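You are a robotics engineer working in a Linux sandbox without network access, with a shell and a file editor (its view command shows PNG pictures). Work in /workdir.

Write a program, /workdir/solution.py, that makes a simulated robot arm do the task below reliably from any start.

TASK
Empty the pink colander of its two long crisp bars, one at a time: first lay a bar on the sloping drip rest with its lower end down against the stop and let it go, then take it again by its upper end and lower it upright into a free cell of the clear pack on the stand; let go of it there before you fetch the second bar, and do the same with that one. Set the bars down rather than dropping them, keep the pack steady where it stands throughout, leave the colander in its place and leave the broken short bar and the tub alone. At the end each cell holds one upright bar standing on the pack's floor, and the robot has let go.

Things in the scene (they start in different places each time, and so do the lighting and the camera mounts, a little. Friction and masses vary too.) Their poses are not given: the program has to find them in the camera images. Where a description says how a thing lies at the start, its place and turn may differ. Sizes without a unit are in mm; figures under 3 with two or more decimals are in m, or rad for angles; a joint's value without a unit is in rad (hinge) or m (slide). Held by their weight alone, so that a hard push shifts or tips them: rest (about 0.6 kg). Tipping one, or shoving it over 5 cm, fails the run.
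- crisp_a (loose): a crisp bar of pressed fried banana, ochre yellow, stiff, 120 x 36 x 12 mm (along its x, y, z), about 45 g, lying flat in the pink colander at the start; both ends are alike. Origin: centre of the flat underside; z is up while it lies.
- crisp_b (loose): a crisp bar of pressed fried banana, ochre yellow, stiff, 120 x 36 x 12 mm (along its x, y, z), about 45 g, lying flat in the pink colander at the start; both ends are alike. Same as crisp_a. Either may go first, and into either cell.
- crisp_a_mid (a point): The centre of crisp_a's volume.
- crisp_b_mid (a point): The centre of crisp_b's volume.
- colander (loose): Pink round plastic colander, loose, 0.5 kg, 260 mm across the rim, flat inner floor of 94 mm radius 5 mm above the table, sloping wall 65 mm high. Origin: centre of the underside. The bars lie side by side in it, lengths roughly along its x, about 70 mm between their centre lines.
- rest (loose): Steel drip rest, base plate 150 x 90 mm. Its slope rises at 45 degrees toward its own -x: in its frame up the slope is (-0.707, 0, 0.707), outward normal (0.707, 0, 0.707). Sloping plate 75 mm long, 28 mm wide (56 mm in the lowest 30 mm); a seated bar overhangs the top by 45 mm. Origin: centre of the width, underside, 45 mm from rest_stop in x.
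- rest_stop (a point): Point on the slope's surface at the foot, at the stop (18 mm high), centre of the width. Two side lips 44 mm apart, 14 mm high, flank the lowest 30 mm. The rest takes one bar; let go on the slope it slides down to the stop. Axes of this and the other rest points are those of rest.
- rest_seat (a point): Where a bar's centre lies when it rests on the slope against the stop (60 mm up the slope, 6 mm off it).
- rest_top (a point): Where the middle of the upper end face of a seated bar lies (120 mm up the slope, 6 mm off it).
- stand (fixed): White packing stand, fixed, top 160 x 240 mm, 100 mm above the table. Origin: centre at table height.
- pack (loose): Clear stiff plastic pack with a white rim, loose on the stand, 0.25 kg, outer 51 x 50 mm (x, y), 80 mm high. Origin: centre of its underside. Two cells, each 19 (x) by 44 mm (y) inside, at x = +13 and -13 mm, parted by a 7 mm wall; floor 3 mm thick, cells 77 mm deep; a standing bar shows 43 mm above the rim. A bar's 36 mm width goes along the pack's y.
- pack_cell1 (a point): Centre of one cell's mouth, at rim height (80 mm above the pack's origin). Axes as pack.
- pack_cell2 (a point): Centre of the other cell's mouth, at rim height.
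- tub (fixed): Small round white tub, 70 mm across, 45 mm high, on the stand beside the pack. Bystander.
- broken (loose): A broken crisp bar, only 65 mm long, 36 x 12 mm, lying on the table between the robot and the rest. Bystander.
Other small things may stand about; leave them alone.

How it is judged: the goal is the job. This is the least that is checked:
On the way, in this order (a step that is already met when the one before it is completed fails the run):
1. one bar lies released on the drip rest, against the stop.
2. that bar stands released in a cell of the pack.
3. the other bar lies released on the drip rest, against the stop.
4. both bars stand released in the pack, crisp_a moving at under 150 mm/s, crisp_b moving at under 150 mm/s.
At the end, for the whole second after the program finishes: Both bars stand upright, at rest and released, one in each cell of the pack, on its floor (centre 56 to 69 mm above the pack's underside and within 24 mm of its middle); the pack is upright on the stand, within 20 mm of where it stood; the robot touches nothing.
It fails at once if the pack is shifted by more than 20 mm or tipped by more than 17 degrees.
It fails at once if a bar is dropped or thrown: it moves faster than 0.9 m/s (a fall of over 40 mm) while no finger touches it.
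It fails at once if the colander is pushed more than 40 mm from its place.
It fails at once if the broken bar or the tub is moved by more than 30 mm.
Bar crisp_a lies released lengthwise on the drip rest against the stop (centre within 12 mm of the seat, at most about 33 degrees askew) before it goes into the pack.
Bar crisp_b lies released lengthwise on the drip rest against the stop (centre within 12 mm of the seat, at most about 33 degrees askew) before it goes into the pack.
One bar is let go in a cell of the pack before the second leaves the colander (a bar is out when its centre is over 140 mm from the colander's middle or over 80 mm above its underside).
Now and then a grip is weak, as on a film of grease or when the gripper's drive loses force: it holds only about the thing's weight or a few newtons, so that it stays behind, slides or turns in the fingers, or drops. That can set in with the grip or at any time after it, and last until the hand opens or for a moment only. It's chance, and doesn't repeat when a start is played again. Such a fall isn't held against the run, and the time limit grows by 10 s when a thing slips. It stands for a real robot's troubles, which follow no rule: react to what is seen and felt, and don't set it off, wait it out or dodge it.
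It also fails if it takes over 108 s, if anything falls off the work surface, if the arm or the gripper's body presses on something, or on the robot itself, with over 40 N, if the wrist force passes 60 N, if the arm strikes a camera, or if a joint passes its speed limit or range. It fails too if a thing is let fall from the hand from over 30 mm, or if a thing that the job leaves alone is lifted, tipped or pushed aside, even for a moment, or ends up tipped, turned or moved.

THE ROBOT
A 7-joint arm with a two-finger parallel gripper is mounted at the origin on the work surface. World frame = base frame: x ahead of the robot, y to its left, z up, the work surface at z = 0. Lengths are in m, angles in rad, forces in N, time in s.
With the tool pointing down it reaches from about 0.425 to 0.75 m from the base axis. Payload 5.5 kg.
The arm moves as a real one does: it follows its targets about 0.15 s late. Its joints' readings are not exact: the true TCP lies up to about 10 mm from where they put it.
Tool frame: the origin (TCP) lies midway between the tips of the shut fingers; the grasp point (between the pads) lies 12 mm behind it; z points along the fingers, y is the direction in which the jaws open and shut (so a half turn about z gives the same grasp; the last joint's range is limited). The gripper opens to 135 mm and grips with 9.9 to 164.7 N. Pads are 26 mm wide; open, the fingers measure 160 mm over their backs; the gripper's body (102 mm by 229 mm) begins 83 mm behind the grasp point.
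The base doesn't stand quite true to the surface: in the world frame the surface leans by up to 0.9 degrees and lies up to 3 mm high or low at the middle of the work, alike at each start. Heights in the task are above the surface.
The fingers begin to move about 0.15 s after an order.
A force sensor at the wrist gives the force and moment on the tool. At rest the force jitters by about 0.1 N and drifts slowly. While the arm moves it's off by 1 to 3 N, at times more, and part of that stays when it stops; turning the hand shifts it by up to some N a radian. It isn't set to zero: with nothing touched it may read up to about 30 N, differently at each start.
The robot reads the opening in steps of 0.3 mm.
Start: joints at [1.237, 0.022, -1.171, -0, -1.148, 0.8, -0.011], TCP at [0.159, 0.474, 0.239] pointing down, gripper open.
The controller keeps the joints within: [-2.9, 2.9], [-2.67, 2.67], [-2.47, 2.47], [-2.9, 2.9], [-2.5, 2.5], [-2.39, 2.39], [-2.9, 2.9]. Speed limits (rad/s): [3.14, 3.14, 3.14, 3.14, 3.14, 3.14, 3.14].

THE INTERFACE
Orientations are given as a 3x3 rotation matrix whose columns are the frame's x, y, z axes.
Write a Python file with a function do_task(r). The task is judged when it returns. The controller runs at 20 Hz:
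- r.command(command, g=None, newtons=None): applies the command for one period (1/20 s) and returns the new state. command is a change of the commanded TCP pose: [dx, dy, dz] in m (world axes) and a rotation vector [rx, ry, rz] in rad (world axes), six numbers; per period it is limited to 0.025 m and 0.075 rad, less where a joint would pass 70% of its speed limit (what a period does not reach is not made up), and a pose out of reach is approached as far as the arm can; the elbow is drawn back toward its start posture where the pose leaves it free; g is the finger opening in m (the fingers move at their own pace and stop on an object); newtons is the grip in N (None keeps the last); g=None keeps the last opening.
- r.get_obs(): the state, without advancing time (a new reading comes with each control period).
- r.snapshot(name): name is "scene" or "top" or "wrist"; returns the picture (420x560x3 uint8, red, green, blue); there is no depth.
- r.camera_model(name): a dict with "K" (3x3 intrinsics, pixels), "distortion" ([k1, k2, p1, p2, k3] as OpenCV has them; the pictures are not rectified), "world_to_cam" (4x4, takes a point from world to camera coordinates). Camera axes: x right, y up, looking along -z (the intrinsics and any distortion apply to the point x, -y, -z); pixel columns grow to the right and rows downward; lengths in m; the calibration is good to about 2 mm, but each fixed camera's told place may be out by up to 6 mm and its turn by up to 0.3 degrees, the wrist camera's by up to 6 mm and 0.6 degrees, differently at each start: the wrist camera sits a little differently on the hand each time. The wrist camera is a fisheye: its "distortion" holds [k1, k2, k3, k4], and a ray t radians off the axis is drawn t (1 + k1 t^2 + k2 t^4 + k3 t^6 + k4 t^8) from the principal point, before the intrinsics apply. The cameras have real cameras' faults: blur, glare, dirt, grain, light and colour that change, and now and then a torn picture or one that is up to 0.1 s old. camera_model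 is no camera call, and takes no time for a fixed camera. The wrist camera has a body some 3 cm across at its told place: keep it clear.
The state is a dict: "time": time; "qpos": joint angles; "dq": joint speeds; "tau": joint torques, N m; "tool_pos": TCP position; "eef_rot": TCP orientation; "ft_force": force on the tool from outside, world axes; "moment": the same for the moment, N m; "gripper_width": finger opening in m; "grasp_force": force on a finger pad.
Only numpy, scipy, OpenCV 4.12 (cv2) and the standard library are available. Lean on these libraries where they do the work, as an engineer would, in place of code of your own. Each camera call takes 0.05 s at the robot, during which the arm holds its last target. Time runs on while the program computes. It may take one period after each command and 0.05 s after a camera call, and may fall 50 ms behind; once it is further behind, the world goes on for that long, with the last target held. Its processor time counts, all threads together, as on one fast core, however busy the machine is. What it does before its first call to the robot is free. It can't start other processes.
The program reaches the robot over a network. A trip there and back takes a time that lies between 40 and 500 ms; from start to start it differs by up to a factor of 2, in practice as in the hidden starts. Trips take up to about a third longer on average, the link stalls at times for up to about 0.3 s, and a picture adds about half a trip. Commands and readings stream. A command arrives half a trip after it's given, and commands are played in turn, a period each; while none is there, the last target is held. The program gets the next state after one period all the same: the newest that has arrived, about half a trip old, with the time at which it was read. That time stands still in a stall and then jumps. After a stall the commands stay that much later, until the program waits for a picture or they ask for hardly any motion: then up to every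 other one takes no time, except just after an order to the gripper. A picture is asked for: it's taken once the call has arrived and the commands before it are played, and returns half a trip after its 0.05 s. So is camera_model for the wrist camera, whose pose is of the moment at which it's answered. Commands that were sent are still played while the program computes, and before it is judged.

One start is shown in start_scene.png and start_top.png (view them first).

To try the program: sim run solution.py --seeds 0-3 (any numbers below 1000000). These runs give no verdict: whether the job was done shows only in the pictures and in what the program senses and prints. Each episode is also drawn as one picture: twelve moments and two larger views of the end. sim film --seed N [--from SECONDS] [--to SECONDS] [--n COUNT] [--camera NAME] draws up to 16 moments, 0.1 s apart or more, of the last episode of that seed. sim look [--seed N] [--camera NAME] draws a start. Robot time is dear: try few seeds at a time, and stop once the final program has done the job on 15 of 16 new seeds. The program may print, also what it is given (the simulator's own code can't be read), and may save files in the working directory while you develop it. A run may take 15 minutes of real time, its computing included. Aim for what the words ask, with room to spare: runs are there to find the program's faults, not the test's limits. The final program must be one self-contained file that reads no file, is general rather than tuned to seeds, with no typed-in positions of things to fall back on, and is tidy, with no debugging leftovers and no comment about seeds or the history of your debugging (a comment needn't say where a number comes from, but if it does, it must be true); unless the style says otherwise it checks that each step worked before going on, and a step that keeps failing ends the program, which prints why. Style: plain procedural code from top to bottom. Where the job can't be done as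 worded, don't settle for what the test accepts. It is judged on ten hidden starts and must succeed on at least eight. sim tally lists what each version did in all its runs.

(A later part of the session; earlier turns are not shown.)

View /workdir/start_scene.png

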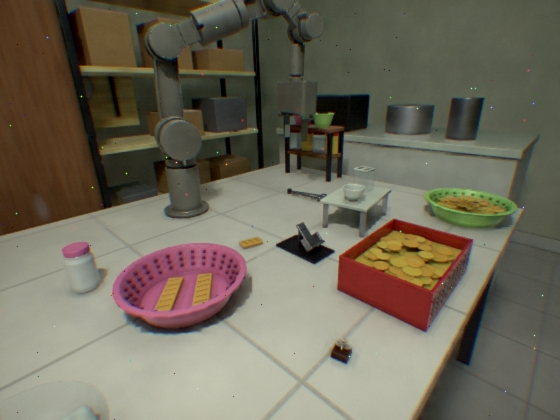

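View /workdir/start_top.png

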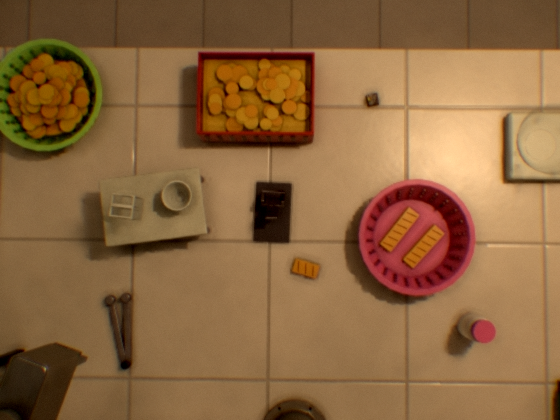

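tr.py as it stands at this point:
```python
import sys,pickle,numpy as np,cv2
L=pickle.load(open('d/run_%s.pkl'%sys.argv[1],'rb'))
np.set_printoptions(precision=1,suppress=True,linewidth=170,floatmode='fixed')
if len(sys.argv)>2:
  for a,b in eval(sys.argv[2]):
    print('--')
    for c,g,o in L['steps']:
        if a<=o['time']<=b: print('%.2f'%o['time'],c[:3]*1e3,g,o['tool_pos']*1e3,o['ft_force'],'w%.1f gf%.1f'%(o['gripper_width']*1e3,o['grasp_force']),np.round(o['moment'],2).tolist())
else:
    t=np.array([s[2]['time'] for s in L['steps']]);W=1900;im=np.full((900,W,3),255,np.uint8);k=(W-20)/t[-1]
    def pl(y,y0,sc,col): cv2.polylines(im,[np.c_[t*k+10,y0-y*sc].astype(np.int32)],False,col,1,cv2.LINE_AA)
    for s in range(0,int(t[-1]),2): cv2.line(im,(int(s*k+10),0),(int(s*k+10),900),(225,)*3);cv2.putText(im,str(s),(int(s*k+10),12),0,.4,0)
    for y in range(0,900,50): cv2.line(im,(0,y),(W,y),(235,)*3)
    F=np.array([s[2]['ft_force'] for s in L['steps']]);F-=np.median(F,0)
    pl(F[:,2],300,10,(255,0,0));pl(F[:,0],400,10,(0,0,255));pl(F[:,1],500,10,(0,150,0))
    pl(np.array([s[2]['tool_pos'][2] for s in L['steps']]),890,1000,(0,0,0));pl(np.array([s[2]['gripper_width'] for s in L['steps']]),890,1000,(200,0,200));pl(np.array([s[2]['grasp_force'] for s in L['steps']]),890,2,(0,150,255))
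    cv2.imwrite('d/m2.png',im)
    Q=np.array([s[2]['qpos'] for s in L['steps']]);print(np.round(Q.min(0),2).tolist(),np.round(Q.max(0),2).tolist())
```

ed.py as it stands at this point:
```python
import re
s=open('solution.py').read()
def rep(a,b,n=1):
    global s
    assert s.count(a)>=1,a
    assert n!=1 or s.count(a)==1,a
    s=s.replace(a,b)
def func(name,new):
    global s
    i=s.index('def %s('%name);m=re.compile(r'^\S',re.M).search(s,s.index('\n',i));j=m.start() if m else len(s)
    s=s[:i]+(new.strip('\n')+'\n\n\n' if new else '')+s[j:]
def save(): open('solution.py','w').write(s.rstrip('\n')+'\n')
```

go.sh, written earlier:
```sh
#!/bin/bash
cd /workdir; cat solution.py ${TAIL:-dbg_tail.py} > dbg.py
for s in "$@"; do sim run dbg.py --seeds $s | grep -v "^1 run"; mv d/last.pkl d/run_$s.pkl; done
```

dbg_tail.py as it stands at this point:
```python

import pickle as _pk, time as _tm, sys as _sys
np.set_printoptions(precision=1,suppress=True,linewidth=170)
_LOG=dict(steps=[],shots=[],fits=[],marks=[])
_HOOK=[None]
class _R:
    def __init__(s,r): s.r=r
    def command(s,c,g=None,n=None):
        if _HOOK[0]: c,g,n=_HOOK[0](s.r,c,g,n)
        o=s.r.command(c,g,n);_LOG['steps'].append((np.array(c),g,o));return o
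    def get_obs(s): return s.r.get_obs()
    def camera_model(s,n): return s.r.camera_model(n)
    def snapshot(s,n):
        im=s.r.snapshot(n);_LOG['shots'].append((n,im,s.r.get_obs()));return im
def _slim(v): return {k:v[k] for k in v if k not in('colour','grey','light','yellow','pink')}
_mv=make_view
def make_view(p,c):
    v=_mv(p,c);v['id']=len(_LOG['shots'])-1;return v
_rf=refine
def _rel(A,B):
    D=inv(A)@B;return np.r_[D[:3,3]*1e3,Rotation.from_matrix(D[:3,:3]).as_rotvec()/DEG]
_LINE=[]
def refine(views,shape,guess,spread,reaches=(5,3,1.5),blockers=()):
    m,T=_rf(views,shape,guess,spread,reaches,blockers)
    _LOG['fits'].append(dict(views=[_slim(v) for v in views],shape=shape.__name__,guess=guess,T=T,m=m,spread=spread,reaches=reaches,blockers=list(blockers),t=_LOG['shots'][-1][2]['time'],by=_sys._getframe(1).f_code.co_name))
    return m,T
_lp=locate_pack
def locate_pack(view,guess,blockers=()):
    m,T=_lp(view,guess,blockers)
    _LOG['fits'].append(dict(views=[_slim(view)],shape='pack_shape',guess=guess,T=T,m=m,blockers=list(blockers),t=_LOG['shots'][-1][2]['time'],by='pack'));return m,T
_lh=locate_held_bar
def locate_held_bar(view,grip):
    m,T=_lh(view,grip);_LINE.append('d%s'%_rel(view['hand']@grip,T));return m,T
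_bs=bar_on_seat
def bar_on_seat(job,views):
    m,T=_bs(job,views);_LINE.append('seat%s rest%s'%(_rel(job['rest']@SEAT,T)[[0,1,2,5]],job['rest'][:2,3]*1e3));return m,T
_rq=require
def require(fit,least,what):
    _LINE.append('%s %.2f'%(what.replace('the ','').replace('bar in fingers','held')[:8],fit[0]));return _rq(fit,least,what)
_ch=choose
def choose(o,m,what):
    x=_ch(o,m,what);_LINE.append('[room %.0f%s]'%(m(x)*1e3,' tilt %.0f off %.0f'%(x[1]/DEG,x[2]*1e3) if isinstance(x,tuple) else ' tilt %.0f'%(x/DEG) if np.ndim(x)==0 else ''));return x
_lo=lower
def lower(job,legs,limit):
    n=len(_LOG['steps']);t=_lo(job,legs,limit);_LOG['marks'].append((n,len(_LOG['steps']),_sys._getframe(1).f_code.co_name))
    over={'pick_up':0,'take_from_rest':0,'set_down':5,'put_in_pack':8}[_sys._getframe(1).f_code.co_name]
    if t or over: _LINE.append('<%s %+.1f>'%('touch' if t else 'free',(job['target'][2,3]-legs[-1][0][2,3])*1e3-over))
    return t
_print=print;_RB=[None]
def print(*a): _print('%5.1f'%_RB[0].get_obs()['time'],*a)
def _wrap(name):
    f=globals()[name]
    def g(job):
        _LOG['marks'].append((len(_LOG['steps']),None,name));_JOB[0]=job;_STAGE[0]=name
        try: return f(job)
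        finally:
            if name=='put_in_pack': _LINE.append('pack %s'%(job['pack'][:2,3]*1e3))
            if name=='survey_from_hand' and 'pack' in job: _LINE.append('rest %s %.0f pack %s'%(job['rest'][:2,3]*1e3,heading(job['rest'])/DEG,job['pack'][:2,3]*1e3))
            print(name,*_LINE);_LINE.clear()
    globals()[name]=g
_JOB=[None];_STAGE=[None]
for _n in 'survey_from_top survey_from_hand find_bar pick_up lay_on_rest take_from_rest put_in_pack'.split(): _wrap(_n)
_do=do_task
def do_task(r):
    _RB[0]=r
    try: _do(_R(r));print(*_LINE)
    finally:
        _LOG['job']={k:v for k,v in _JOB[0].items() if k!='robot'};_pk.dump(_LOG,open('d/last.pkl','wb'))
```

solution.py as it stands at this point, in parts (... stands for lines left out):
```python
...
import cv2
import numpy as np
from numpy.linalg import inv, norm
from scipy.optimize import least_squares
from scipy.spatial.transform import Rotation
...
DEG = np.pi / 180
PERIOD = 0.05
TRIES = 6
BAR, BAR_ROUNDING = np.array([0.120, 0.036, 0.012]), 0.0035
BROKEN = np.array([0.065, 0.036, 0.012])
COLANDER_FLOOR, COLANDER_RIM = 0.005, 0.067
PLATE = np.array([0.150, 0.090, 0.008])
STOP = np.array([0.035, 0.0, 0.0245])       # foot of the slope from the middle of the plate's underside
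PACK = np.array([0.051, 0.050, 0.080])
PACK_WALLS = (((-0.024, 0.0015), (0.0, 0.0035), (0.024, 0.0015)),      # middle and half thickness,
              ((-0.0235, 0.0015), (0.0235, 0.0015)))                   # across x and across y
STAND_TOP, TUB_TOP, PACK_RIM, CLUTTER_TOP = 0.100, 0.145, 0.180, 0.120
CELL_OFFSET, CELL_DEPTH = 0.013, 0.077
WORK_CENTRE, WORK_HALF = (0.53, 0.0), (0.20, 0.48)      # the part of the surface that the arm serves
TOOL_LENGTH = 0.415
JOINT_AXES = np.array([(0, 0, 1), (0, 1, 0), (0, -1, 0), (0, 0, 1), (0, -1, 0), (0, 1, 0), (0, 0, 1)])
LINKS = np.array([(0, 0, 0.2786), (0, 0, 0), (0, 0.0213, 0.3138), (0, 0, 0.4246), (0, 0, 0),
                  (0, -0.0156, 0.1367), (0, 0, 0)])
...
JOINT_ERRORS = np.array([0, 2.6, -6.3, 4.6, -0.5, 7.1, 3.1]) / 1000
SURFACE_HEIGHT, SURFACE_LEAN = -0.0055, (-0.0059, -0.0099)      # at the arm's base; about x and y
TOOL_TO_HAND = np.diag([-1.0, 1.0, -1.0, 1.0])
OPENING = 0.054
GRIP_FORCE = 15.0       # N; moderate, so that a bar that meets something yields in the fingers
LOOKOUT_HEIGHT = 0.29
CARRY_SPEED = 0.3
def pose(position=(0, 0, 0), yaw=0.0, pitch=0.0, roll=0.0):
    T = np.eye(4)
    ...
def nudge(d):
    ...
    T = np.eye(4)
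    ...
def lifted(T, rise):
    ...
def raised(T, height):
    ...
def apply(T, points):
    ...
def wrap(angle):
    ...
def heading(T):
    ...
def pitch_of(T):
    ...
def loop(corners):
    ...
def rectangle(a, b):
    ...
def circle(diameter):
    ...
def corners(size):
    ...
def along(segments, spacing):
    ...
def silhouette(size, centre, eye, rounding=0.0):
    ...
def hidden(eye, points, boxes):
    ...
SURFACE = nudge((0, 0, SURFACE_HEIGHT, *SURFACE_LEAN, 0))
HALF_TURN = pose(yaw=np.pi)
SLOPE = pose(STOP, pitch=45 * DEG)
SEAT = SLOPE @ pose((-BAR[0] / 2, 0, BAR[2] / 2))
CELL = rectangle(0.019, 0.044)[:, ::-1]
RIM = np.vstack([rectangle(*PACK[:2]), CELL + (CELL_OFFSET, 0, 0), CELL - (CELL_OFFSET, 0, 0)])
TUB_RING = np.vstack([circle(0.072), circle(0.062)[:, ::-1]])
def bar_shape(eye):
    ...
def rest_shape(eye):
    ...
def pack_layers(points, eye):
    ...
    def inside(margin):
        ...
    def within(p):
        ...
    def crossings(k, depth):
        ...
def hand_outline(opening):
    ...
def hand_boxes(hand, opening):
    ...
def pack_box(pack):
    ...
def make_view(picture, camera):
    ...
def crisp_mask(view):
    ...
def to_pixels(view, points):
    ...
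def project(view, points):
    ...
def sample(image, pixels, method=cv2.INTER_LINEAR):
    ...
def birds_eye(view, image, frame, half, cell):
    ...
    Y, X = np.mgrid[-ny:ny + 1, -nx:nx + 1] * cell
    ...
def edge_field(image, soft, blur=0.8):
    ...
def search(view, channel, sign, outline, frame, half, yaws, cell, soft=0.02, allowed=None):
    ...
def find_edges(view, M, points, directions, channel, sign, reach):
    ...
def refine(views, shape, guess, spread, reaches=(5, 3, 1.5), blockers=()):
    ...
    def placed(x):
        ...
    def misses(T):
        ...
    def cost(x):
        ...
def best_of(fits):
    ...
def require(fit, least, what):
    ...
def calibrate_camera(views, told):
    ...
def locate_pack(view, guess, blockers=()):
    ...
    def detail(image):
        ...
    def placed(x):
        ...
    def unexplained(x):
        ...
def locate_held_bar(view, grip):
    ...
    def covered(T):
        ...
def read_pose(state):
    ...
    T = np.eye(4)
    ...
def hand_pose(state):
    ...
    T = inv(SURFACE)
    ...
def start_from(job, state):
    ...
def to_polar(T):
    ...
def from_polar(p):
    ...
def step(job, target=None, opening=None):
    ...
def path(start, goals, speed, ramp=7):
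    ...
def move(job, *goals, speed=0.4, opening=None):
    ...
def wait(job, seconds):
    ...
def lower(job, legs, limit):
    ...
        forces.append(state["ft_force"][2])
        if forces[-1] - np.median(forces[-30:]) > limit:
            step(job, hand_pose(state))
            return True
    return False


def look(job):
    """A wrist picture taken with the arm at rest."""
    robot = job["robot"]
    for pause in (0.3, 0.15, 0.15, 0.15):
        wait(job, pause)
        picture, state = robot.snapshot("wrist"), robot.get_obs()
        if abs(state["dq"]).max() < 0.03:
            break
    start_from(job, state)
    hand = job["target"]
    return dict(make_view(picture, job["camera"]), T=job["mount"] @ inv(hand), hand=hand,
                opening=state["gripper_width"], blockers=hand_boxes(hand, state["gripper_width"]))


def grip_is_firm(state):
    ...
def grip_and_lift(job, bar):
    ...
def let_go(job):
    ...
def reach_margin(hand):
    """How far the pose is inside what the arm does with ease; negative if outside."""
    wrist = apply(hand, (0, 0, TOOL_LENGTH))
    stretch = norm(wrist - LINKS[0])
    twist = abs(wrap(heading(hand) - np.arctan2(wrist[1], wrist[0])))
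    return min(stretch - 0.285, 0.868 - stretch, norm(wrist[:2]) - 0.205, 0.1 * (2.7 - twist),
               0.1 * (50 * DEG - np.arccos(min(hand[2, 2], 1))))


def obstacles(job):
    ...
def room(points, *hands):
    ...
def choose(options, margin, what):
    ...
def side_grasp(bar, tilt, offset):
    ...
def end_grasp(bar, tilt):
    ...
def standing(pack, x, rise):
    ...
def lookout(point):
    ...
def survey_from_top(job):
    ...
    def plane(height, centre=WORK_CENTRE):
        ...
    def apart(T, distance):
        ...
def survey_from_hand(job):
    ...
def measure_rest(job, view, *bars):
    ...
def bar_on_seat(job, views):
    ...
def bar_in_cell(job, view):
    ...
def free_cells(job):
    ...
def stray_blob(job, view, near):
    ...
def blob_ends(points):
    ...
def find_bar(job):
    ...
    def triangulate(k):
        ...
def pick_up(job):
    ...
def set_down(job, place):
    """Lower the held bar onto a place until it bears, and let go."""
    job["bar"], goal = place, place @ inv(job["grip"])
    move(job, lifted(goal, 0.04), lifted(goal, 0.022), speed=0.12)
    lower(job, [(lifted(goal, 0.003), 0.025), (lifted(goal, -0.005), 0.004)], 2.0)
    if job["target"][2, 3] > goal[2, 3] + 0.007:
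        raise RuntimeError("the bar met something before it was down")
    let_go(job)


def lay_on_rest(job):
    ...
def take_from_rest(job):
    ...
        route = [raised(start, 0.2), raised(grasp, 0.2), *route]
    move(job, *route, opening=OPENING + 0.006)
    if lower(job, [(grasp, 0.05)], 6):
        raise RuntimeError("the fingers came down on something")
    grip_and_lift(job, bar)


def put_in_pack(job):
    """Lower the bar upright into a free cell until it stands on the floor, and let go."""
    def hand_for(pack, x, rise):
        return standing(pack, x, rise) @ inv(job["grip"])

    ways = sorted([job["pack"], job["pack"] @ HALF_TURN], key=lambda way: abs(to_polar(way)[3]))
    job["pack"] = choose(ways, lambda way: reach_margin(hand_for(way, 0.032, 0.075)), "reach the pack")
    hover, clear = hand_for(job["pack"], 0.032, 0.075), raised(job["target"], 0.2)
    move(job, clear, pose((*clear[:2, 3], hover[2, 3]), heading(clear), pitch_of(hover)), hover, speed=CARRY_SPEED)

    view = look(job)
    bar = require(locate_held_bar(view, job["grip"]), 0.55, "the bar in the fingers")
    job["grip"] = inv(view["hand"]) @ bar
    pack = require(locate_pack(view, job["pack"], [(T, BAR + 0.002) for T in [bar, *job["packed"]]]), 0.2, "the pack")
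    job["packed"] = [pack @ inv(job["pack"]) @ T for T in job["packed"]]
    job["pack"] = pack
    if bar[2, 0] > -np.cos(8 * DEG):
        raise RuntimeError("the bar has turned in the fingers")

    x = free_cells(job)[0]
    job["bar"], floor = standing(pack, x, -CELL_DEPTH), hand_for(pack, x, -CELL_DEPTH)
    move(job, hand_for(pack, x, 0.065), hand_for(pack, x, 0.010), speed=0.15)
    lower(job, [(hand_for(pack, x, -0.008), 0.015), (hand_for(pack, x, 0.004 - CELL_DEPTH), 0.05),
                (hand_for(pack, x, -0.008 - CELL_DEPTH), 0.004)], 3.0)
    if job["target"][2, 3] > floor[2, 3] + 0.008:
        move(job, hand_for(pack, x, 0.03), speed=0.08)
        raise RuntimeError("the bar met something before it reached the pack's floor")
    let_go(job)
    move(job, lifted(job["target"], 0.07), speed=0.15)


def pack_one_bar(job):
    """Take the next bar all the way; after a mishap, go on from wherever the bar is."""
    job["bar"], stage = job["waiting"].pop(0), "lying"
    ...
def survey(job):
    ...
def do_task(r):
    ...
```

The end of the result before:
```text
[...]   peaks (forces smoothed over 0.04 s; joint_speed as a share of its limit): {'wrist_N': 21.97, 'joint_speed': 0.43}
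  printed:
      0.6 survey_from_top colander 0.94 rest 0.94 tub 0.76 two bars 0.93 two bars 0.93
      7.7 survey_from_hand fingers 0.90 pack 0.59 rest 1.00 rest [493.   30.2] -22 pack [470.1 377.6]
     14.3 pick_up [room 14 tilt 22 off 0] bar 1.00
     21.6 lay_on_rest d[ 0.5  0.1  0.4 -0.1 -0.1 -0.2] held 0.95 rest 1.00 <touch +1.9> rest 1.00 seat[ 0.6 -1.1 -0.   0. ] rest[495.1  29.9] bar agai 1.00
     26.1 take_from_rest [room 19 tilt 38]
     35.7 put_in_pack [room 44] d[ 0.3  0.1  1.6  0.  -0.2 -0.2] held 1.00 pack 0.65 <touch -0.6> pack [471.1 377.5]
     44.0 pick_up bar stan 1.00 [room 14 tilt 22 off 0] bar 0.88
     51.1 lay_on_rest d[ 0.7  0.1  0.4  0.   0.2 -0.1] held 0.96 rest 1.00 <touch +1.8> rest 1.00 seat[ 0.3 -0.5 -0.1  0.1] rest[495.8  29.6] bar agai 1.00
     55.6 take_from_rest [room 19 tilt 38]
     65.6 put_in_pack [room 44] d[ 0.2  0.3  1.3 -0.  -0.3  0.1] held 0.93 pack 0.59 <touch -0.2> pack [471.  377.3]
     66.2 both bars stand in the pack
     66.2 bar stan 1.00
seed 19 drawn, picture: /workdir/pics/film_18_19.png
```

```bash
cd /workdir; python3 tr.py 9; python3 tr.py 1; python3 tr.py 1 "[(24.2,29.2)]" | awk 'NR%3==0' | cut -c1-100
```

View /workdir/d/m2.png

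```text
[-0.19, -0.82, -2.22, -0.36, -1.26, 0.03, -0.04] [1.24, 0.99, -0.01, 0.05, -0.03, 2.35, 1.11]
[-0.32, -0.6, -2.16, -0.31, -1.15, -0.06, -1.05] [1.24, 0.88, -0.23, 0.2, -0.5, 1.71, 0.87]
24.28 [ 0.0 -0.0 -2.5] None [590.1 -72.0 130.6] [ -0.5 -13.1  -6.7] w59.9 gf0.0 [-0.19, 1.11, 0.11]
24.43 [ 0.0 -0.0 -2.5] None [589.5 -71.7 124.2] [ -0.8 -12.9  -7.3] w59.9 gf0.0 [-0.18, 1.14, 0.13]
24.58 [ 0.0  0.0 -0.8] None [591.0 -72.3 117.3] [ -0.9 -12.7  -6.9] w59.9 gf0.0 [-0.19, 1.09, 0.11]
24.73 [-0.0  0.0 -0.0] None [590.9 -72.3 108.6] [ -0.4 -12.3  -7.3] w59.9 gf0.0 [-0.19, 1.12, 0.11]
24.88 [-0.0  0.0 -0.0] None [590.8 -72.3 104.4] [ -0.8 -12.9  -7.0] w59.9 gf0.0 [-0.19, 1.11, 0.12]
25.02 [-0.0  0.0 -0.0] None [590.9 -72.4 103.7] [ -0.7 -12.8  -6.7] w59.9 gf0.0 [-0.19, 1.1, 0.11]
25.18 [0.0 0.0 0.0] None [591.0 -72.4 103.6] [ -0.7 -12.7  -6.8] w59.9 gf0.0 [-0.19, 1.1, 0.12]
25.33 [0.0 0.0 0.0] None [591.0 -72.5 103.6] [ -0.7 -12.8  -6.8] w59.4 gf0.0 [-0.2, 1.1, 0.11]
25.48 [0.0 0.0 0.0] None [591.1 -72.5 103.6] [ -0.5 -12.9  -7.2] w35.8 gf13.7 [-0.19, 1.09, 0.12]
25.62 [0.0 0.0 0.0] None [591.1 -72.5 103.6] [ -1.7 -12.6  -5.9] w35.8 gf15.0 [-0.15, 1.14, 0.16]
25.77 [-0.0  0.0  0.9] None [591.2 -72.5 103.6] [ -1.0 -12.6  -6.6] w36.0 gf2.7 [-0.16, 1.11, 0.14]
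25.93 [-0.1  0.0  2.1] None [591.2 -72.6 103.6] [ -0.8 -12.5  -6.7] w36.0 gf2.6 [-0.15, 1.11, 0.14]
26.08 [-0.0  0.0  1.7] None [591.1 -72.5 103.5] [  0.2 -12.9  -6.2] w36.0 gf2.6 [-0.21, 0.99, 0.1]
26.23 [-0.0 -0.0  0.4] None [591.0 -72.0 106.3] [ -0.0 -13.1  -7.1] w36.0 gf2.6 [-0.23, 1.06, 0.07]
26.38 [0.0 0.0 0.0] None [590.9 -71.0 112.8] [ -0.9 -12.7  -7.4] w36.0 gf2.6 [-0.23, 1.1, 0.09]
26.53 [0.0 0.0 0.0] None [590.8 -72.3 117.0] [ -1.1 -13.0  -7.2] w36.0 gf2.6 [-0.18, 1.09, 0.13]
26.68 [ 0.0 -0.0 -0.6] None [590.6 -72.8 117.9] [ -0.8 -12.8  -7.1] w36.0 gf2.6 [-0.17, 1.1, 0.13]
26.82 [ 0.0 -0.0 -1.4] None [590.6 -72.6 118.2] [ -1.1 -13.0  -7.0] w36.0 gf2.6 [-0.24, 1.12, 0.08]
26.98 [ 0.0 -0.0 -1.7] None [590.6 -72.3 118.2] [ -1.1 -13.0  -6.8] w36.0 gf2.6 [-0.24, 1.13, 0.08]
27.12 [ 0.0 -0.0 -0.9] None [590.1 -72.2 117.2] [ -1.3 -13.1  -5.7] w36.0 gf2.6 [-0.21, 1.04, 0.1]
27.27 [-0.0  0.0 -0.0] None [590.3 -73.0 112.4] [ -0.5 -12.5  -6.4] w36.0 gf2.6 [-0.13, 1.05, 0.16]
27.43 [0.0 0.0 0.0] None [590.3 -73.4 107.3] [ -1.0 -13.0  -6.9] w36.0 gf2.6 [-0.24, 1.11, 0.06]
27.57 [0.0 0.0 0.0] None [590.7 -72.2 105.3] [ -0.8 -12.7  -6.8] w36.3 gf0.0 [-0.19, 1.08, 0.12]
27.73 [0.0 0.0 0.0] 0.0 [590.8 -71.8 104.6] [ -1.0 -12.8  -6.9] w52.5 gf0.0 [-0.19, 1.09, 0.12]
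27.88 [0.0 0.0 0.0] None [590.9 -71.6 104.5] [ -0.8 -12.7  -6.7] w54.1 gf0.0 [-0.19, 1.09, 0.12]
28.03 [0.0 0.0 0.0] None [591.0 -71.5 104.5] [ -0.8 -12.8  -6.7] w47.2 gf0.0 [-0.2, 1.1, 0.12]
28.18 [0.0 0.0 0.0] None [591.0 -71.5 104.5] [ -1.0 -12.9  -6.7] w36.0 gf15.0 [-0.21, 1.12, 0.1]
28.32 [0.0 0.0 0.0] None [591.0 -71.5 104.5] [ -1.2 -12.9  -6.5] w36.0 gf15.0 [-0.22, 1.14, 0.1]
28.48 [-0.0  0.0  1.3] None [591.0 -71.8 104.5] [ -1.0 -12.6  -6.6] w36.0 gf15.0 [-0.13, 1.13, 0.17]
28.63 [-0.0  0.0  2.0] None [591.0 -72.0 104.5] [ -0.9 -12.6  -6.9] w36.0 gf15.0 [-0.15, 1.12, 0.16]
28.78 [-0.0  0.0  1.1] None [591.0 -72.1 104.5] [ -1.5 -12.3  -8.7] w36.0 gf15.0 [-0.14, 1.35, 0.14]
28.93 [0.0 0.0 0.0] None [591.4 -71.5 109.3] [ -1.0 -12.7  -7.5] w36.0 gf15.0 [-0.18, 1.2, 0.12]
29.08 [0.0 0.0 0.0] None [591.2 -71.2 115.2] [ -0.7 -12.9  -7.3] w36.0 gf15.0 [-0.18, 1.16, 0.13]
```

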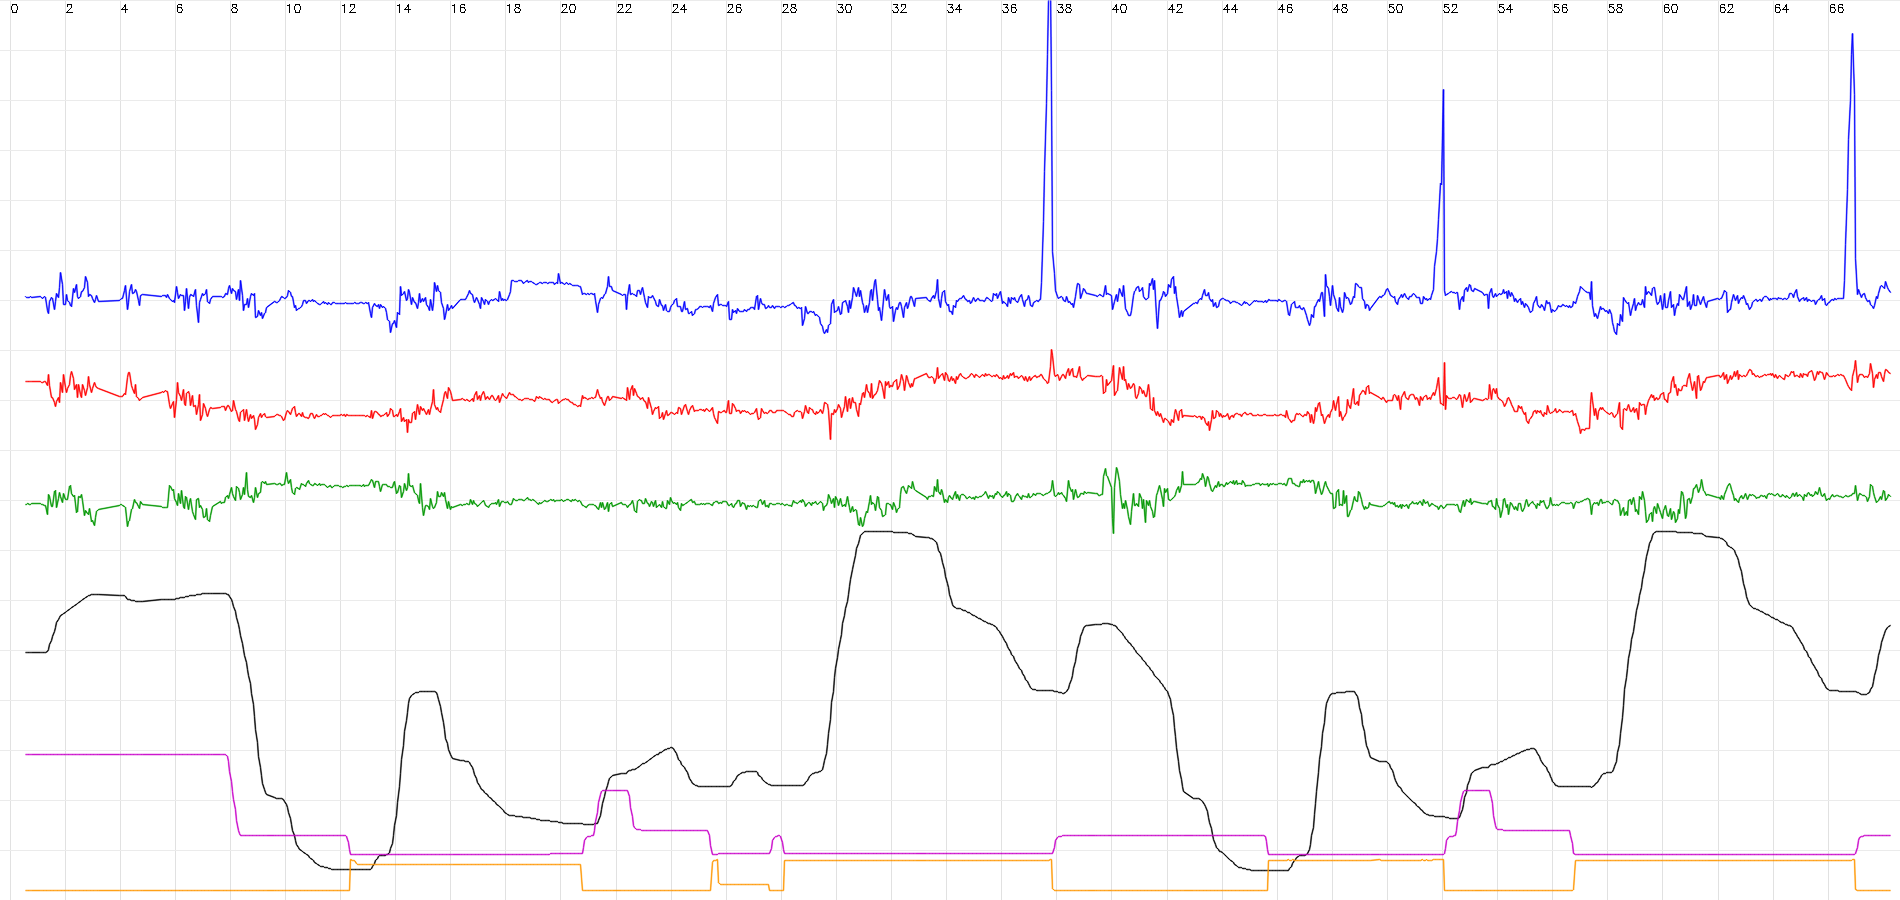

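```bash
cd /workdir; python3 - <<'E'
from ed import *
func('standing','''
def standing(pack, x, rise, lean=0.0):
    """An upright bar with its foot x from the pack's middle and rise above the rim."""
    return pack @ pose((x, 0, rise), pitch=90 * DEG + lean) @ pose((-BAR[0] / 2, 0, 0))


def hand_over_pack(job, pack, x, rise):
    """Hand pose that holds the bar there; at the end of the arm's reach the bar leans as the cell allows."""
    most = 20 if rise > 0 else min(12, 0.005 / -rise / DEG)
    leans = sorted(np.arange(-int(most), int(most) + 1) * DEG, key=abs)
    return choose((standing(pack, x, rise, lean) @ inv(job["grip"]) for lean in leans), reach_margin, "reach the pack")
''')
func('put_in_pack','''
def put_in_pack(job):
    """Lower the bar upright into a free cell until it stands on the floor, and let go."""
    ways = sorted([job["pack"], job["pack"] @ HALF_TURN], key=lambda way: abs(to_polar(way)[3]))
    job["pack"] = choose(ways, lambda way: reach_margin(standing(way, 0, -0.04) @ inv(job["grip"])), "reach the pack")
    hover, clear = hand_over_pack(job, job["pack"], 0.032, 0.075), raised(job["target"], 0.2)
    move(job, clear, pose((*clear[:2, 3], hover[2, 3]), heading(clear)), hover, speed=CARRY_SPEED)

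    view = look(job)
    bar = require(locate_held_bar(view, job["grip"]), 0.55, "the bar in the fingers")
    before, job["grip"] = job["grip"], inv(view["hand"]) @ bar
    pack = require(locate_pack(view, job["pack"], [(T, BAR + 0.002) for T in [bar, *job["packed"]]]), 0.2, "the pack")
    job["packed"] = [pack @ inv(job["pack"]) @ T for T in job["packed"]]
    job["pack"] = pack
    if abs(wrap(pitch_of(job["grip"]) - pitch_of(before))) > 8 * DEG:
        raise RuntimeError("the bar has turned in the fingers")

    x = free_cells(job)[0]
    over, mouth, entered, inside, floor = (hand_over_pack(job, pack, x, rise)
                                           for rise in (0.065, 0.010, -0.008, -0.035, -CELL_DEPTH))
    job["bar"] = standing(pack, x, -CELL_DEPTH)
    move(job, over, mouth, speed=0.15)
    lower(job, [(entered, 0.015), (inside, 0.05), (lifted(floor, 0.006), 0.05), *feel_for(floor)], 3.0)
    if job["target"][2, 3] > floor[2, 3] + 0.007:
        move(job, mouth, lifted(mouth, 0.02), speed=0.08)
        raise RuntimeError("the bar met something before it reached the pack's floor")
    let_go(job)
    move(job, lifted(job["target"], 0.03), raised(from_polar(to_polar(job["target"]) * (1, 1, 1, 1, 0, 0)), 0.27), speed=0.15)
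''')
rep('''def look(job):''','''def feel_for(goal):
    """The slow last legs down to where a held bar should bear, and a little beyond."""
    return [(lifted(goal, 0.002), 0.008), (lifted(goal, -0.005), 0.003)]


def look(job):''')
rep("[(lifted(goal, 0.003), 0.025), (lifted(goal, -0.005), 0.004)], 2.0)","[(lifted(goal, 0.006), 0.025), *feel_for(goal)], 2.0)")
rep("0.1 * (2.7 - twist),\n               0.1 * (50","0.1 * (2.8 - twist),\n               0.2 * (50")
save()
d=open('dbg_tail.py').read()
d=d.replace("'put_in_pack':8","'put_in_pack':5").replace("x=_ch(o,m,what);_LINE","x=_ch(o,m,what)\n    if what!='reach the pack' or m(x)<.008: _LINE").replace("else ''));return x","else ''))\n    return x")
open('dbg_tail.py','w').write(d)
E
cat > drop.sh <<'E'
#!/bin/bash
# usage: drop.sh seed "[(stage,occurrence,step),...]"
cd /workdir; (cat dbg_tail.py; cat <<X
_PLAN=$2;_ST=dict(n=0)
def _drop(r,c,g,n):
    ms=[m for m in _LOG['marks'] if m[1] is None]
    for st,occ,k in _PLAN:
        if ms and ms[-1][2]==st and sum(m[2]==st for m in ms)==occ and len(_LOG['steps'])-ms[-1][0]==k: _ST['n']=6;print('HARNESS DROP at',r.get_obs()['tool_pos']*1e3)
    if _ST['n']>0: _ST['n']-=1;g=0.046 if _ST['n'] else 0.0
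    return c,g,n
_HOOK[0]=_drop
X
) > drop_tail.py; TAIL=drop_tail.py ./go.sh $1
E
chmod +x drop.sh; ./drop.sh 5 "[('lay_on_rest',1,24)]"; ./drop.sh 8 "[('put_in_pack',1,36)]"
```

```text
seed 5: ran (80.61 s, 1.64 s of it while the program computed)
  peaks (forces smoothed over 0.04 s; joint_speed as a share of its limit): {'wrist_N': 14.17, 'joint_speed': 0.5}
  printed:
      0.5 survey_from_top colander 0.91 rest 0.94 tub 0.61 two bars 0.94 two bars 0.93
      7.4 survey_from_hand fingers 0.89 pack 0.35 rest 0.99 rest [546.7 -32.9] 7 pack [589.3 356. ]
     13.7 pick_up [room 14 tilt 22 off 0] bar 1.00
     14.9 HARNESS DROP at [ 500.5 -264.1  188.4]
     15.6 lay_on_rest
     15.6 bar 1, held by its middle: the bar slipped out of the fingers
     20.1 find_bar seat[-0.   0.   0.  -0.1] rest[546.7 -32.9] how bar  0.83
     26.3 pick_up [room 9 tilt 22 off 0] bar 0.88
     32.9 lay_on_rest d[-0.6 -0.2 -2.8 -0.1 -1.7 -0.2] held 0.88 rest 0.91 <touch +2.4> rest 1.00 seat[-0.6 -1.6 -0.3  0.3] rest[547.1 -32.9] bar agai 1.00
     37.3 take_from_rest [room 25 tilt 38]
     48.6 put_in_pack d[ 0.1  0.2  1.1 -0.  -1.3 -0.7] held 0.97 pack 0.56 <touch +0.9> pack [588.4 355.3]
     56.2 pick_up bar stan 1.00 [room 14 tilt 22 off 0] bar 1.00
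     63.3 lay_on_rest d[ 0.3  0.9 -0.3  0.2 -0.3  0.6] held 0.93 rest 1.00 <touch +3.1> rest 1.00 seat[-0.4 -2.1 -0.2  0.3] rest[549.5 -32.6] bar agai 1.00
     67.7 take_from_rest [room 26 tilt 38]
     78.5 put_in_pack d[ 0.1  0.2  1.2 -0.  -1.1 -0.6] held 0.93 pack 0.38 <touch +0.6> pack [587.5 355.4]
     79.2 both bars stand in the pack
     79.2 bar stan 1.00
seed 5 drawn, picture: /workdir/pics/film_19_5.png
seed 8: stopped at 39.08 s: the force at the wrist passed 60 N (39.08 s, 1.32 s of it while the program computed)
  peaks (forces smoothed over 0.04 s; joint_speed as a share of its limit): {'wrist_N': 70.78, 'joint_speed': 0.48}
  printed:
      0.6 survey_from_top colander 0.92 rest 0.93 tub 0.59 two bars 0.95 two bars 0.94
      9.6 survey_from_hand fingers 0.89 pack 0.49 rest 1.00 rest [533.  -27.9] -26 pack [ 513.1 -220.9]
     16.0 pick_up [room 14 tilt 22 off 0] bar 1.00
     23.6 lay_on_rest d[ 0.4 -0.   0.6  0.1 -0.1 -0. ] held 1.00 rest 1.00 <touch +1.5> rest 1.00 seat[0.2 0.7 0.1 0.1] rest[535.2 -28.6] bar agai 1.00
     28.1 take_from_rest [room 29 tilt 38]
     29.9 HARNESS DROP at [514.5 -44.7 357.2]
     30.6 put_in_pack pack [ 513.1 -220.9]
     30.6 bar 1, held by its end: the bar slipped out of the fingers
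     36.0 find_bar seat[ 0.  -0.1 -0.  -0. ] rest[535.2 -28.6] how bar  0.90
seed 8 drawn, picture: /workdir/pics/film_20_8.png
```

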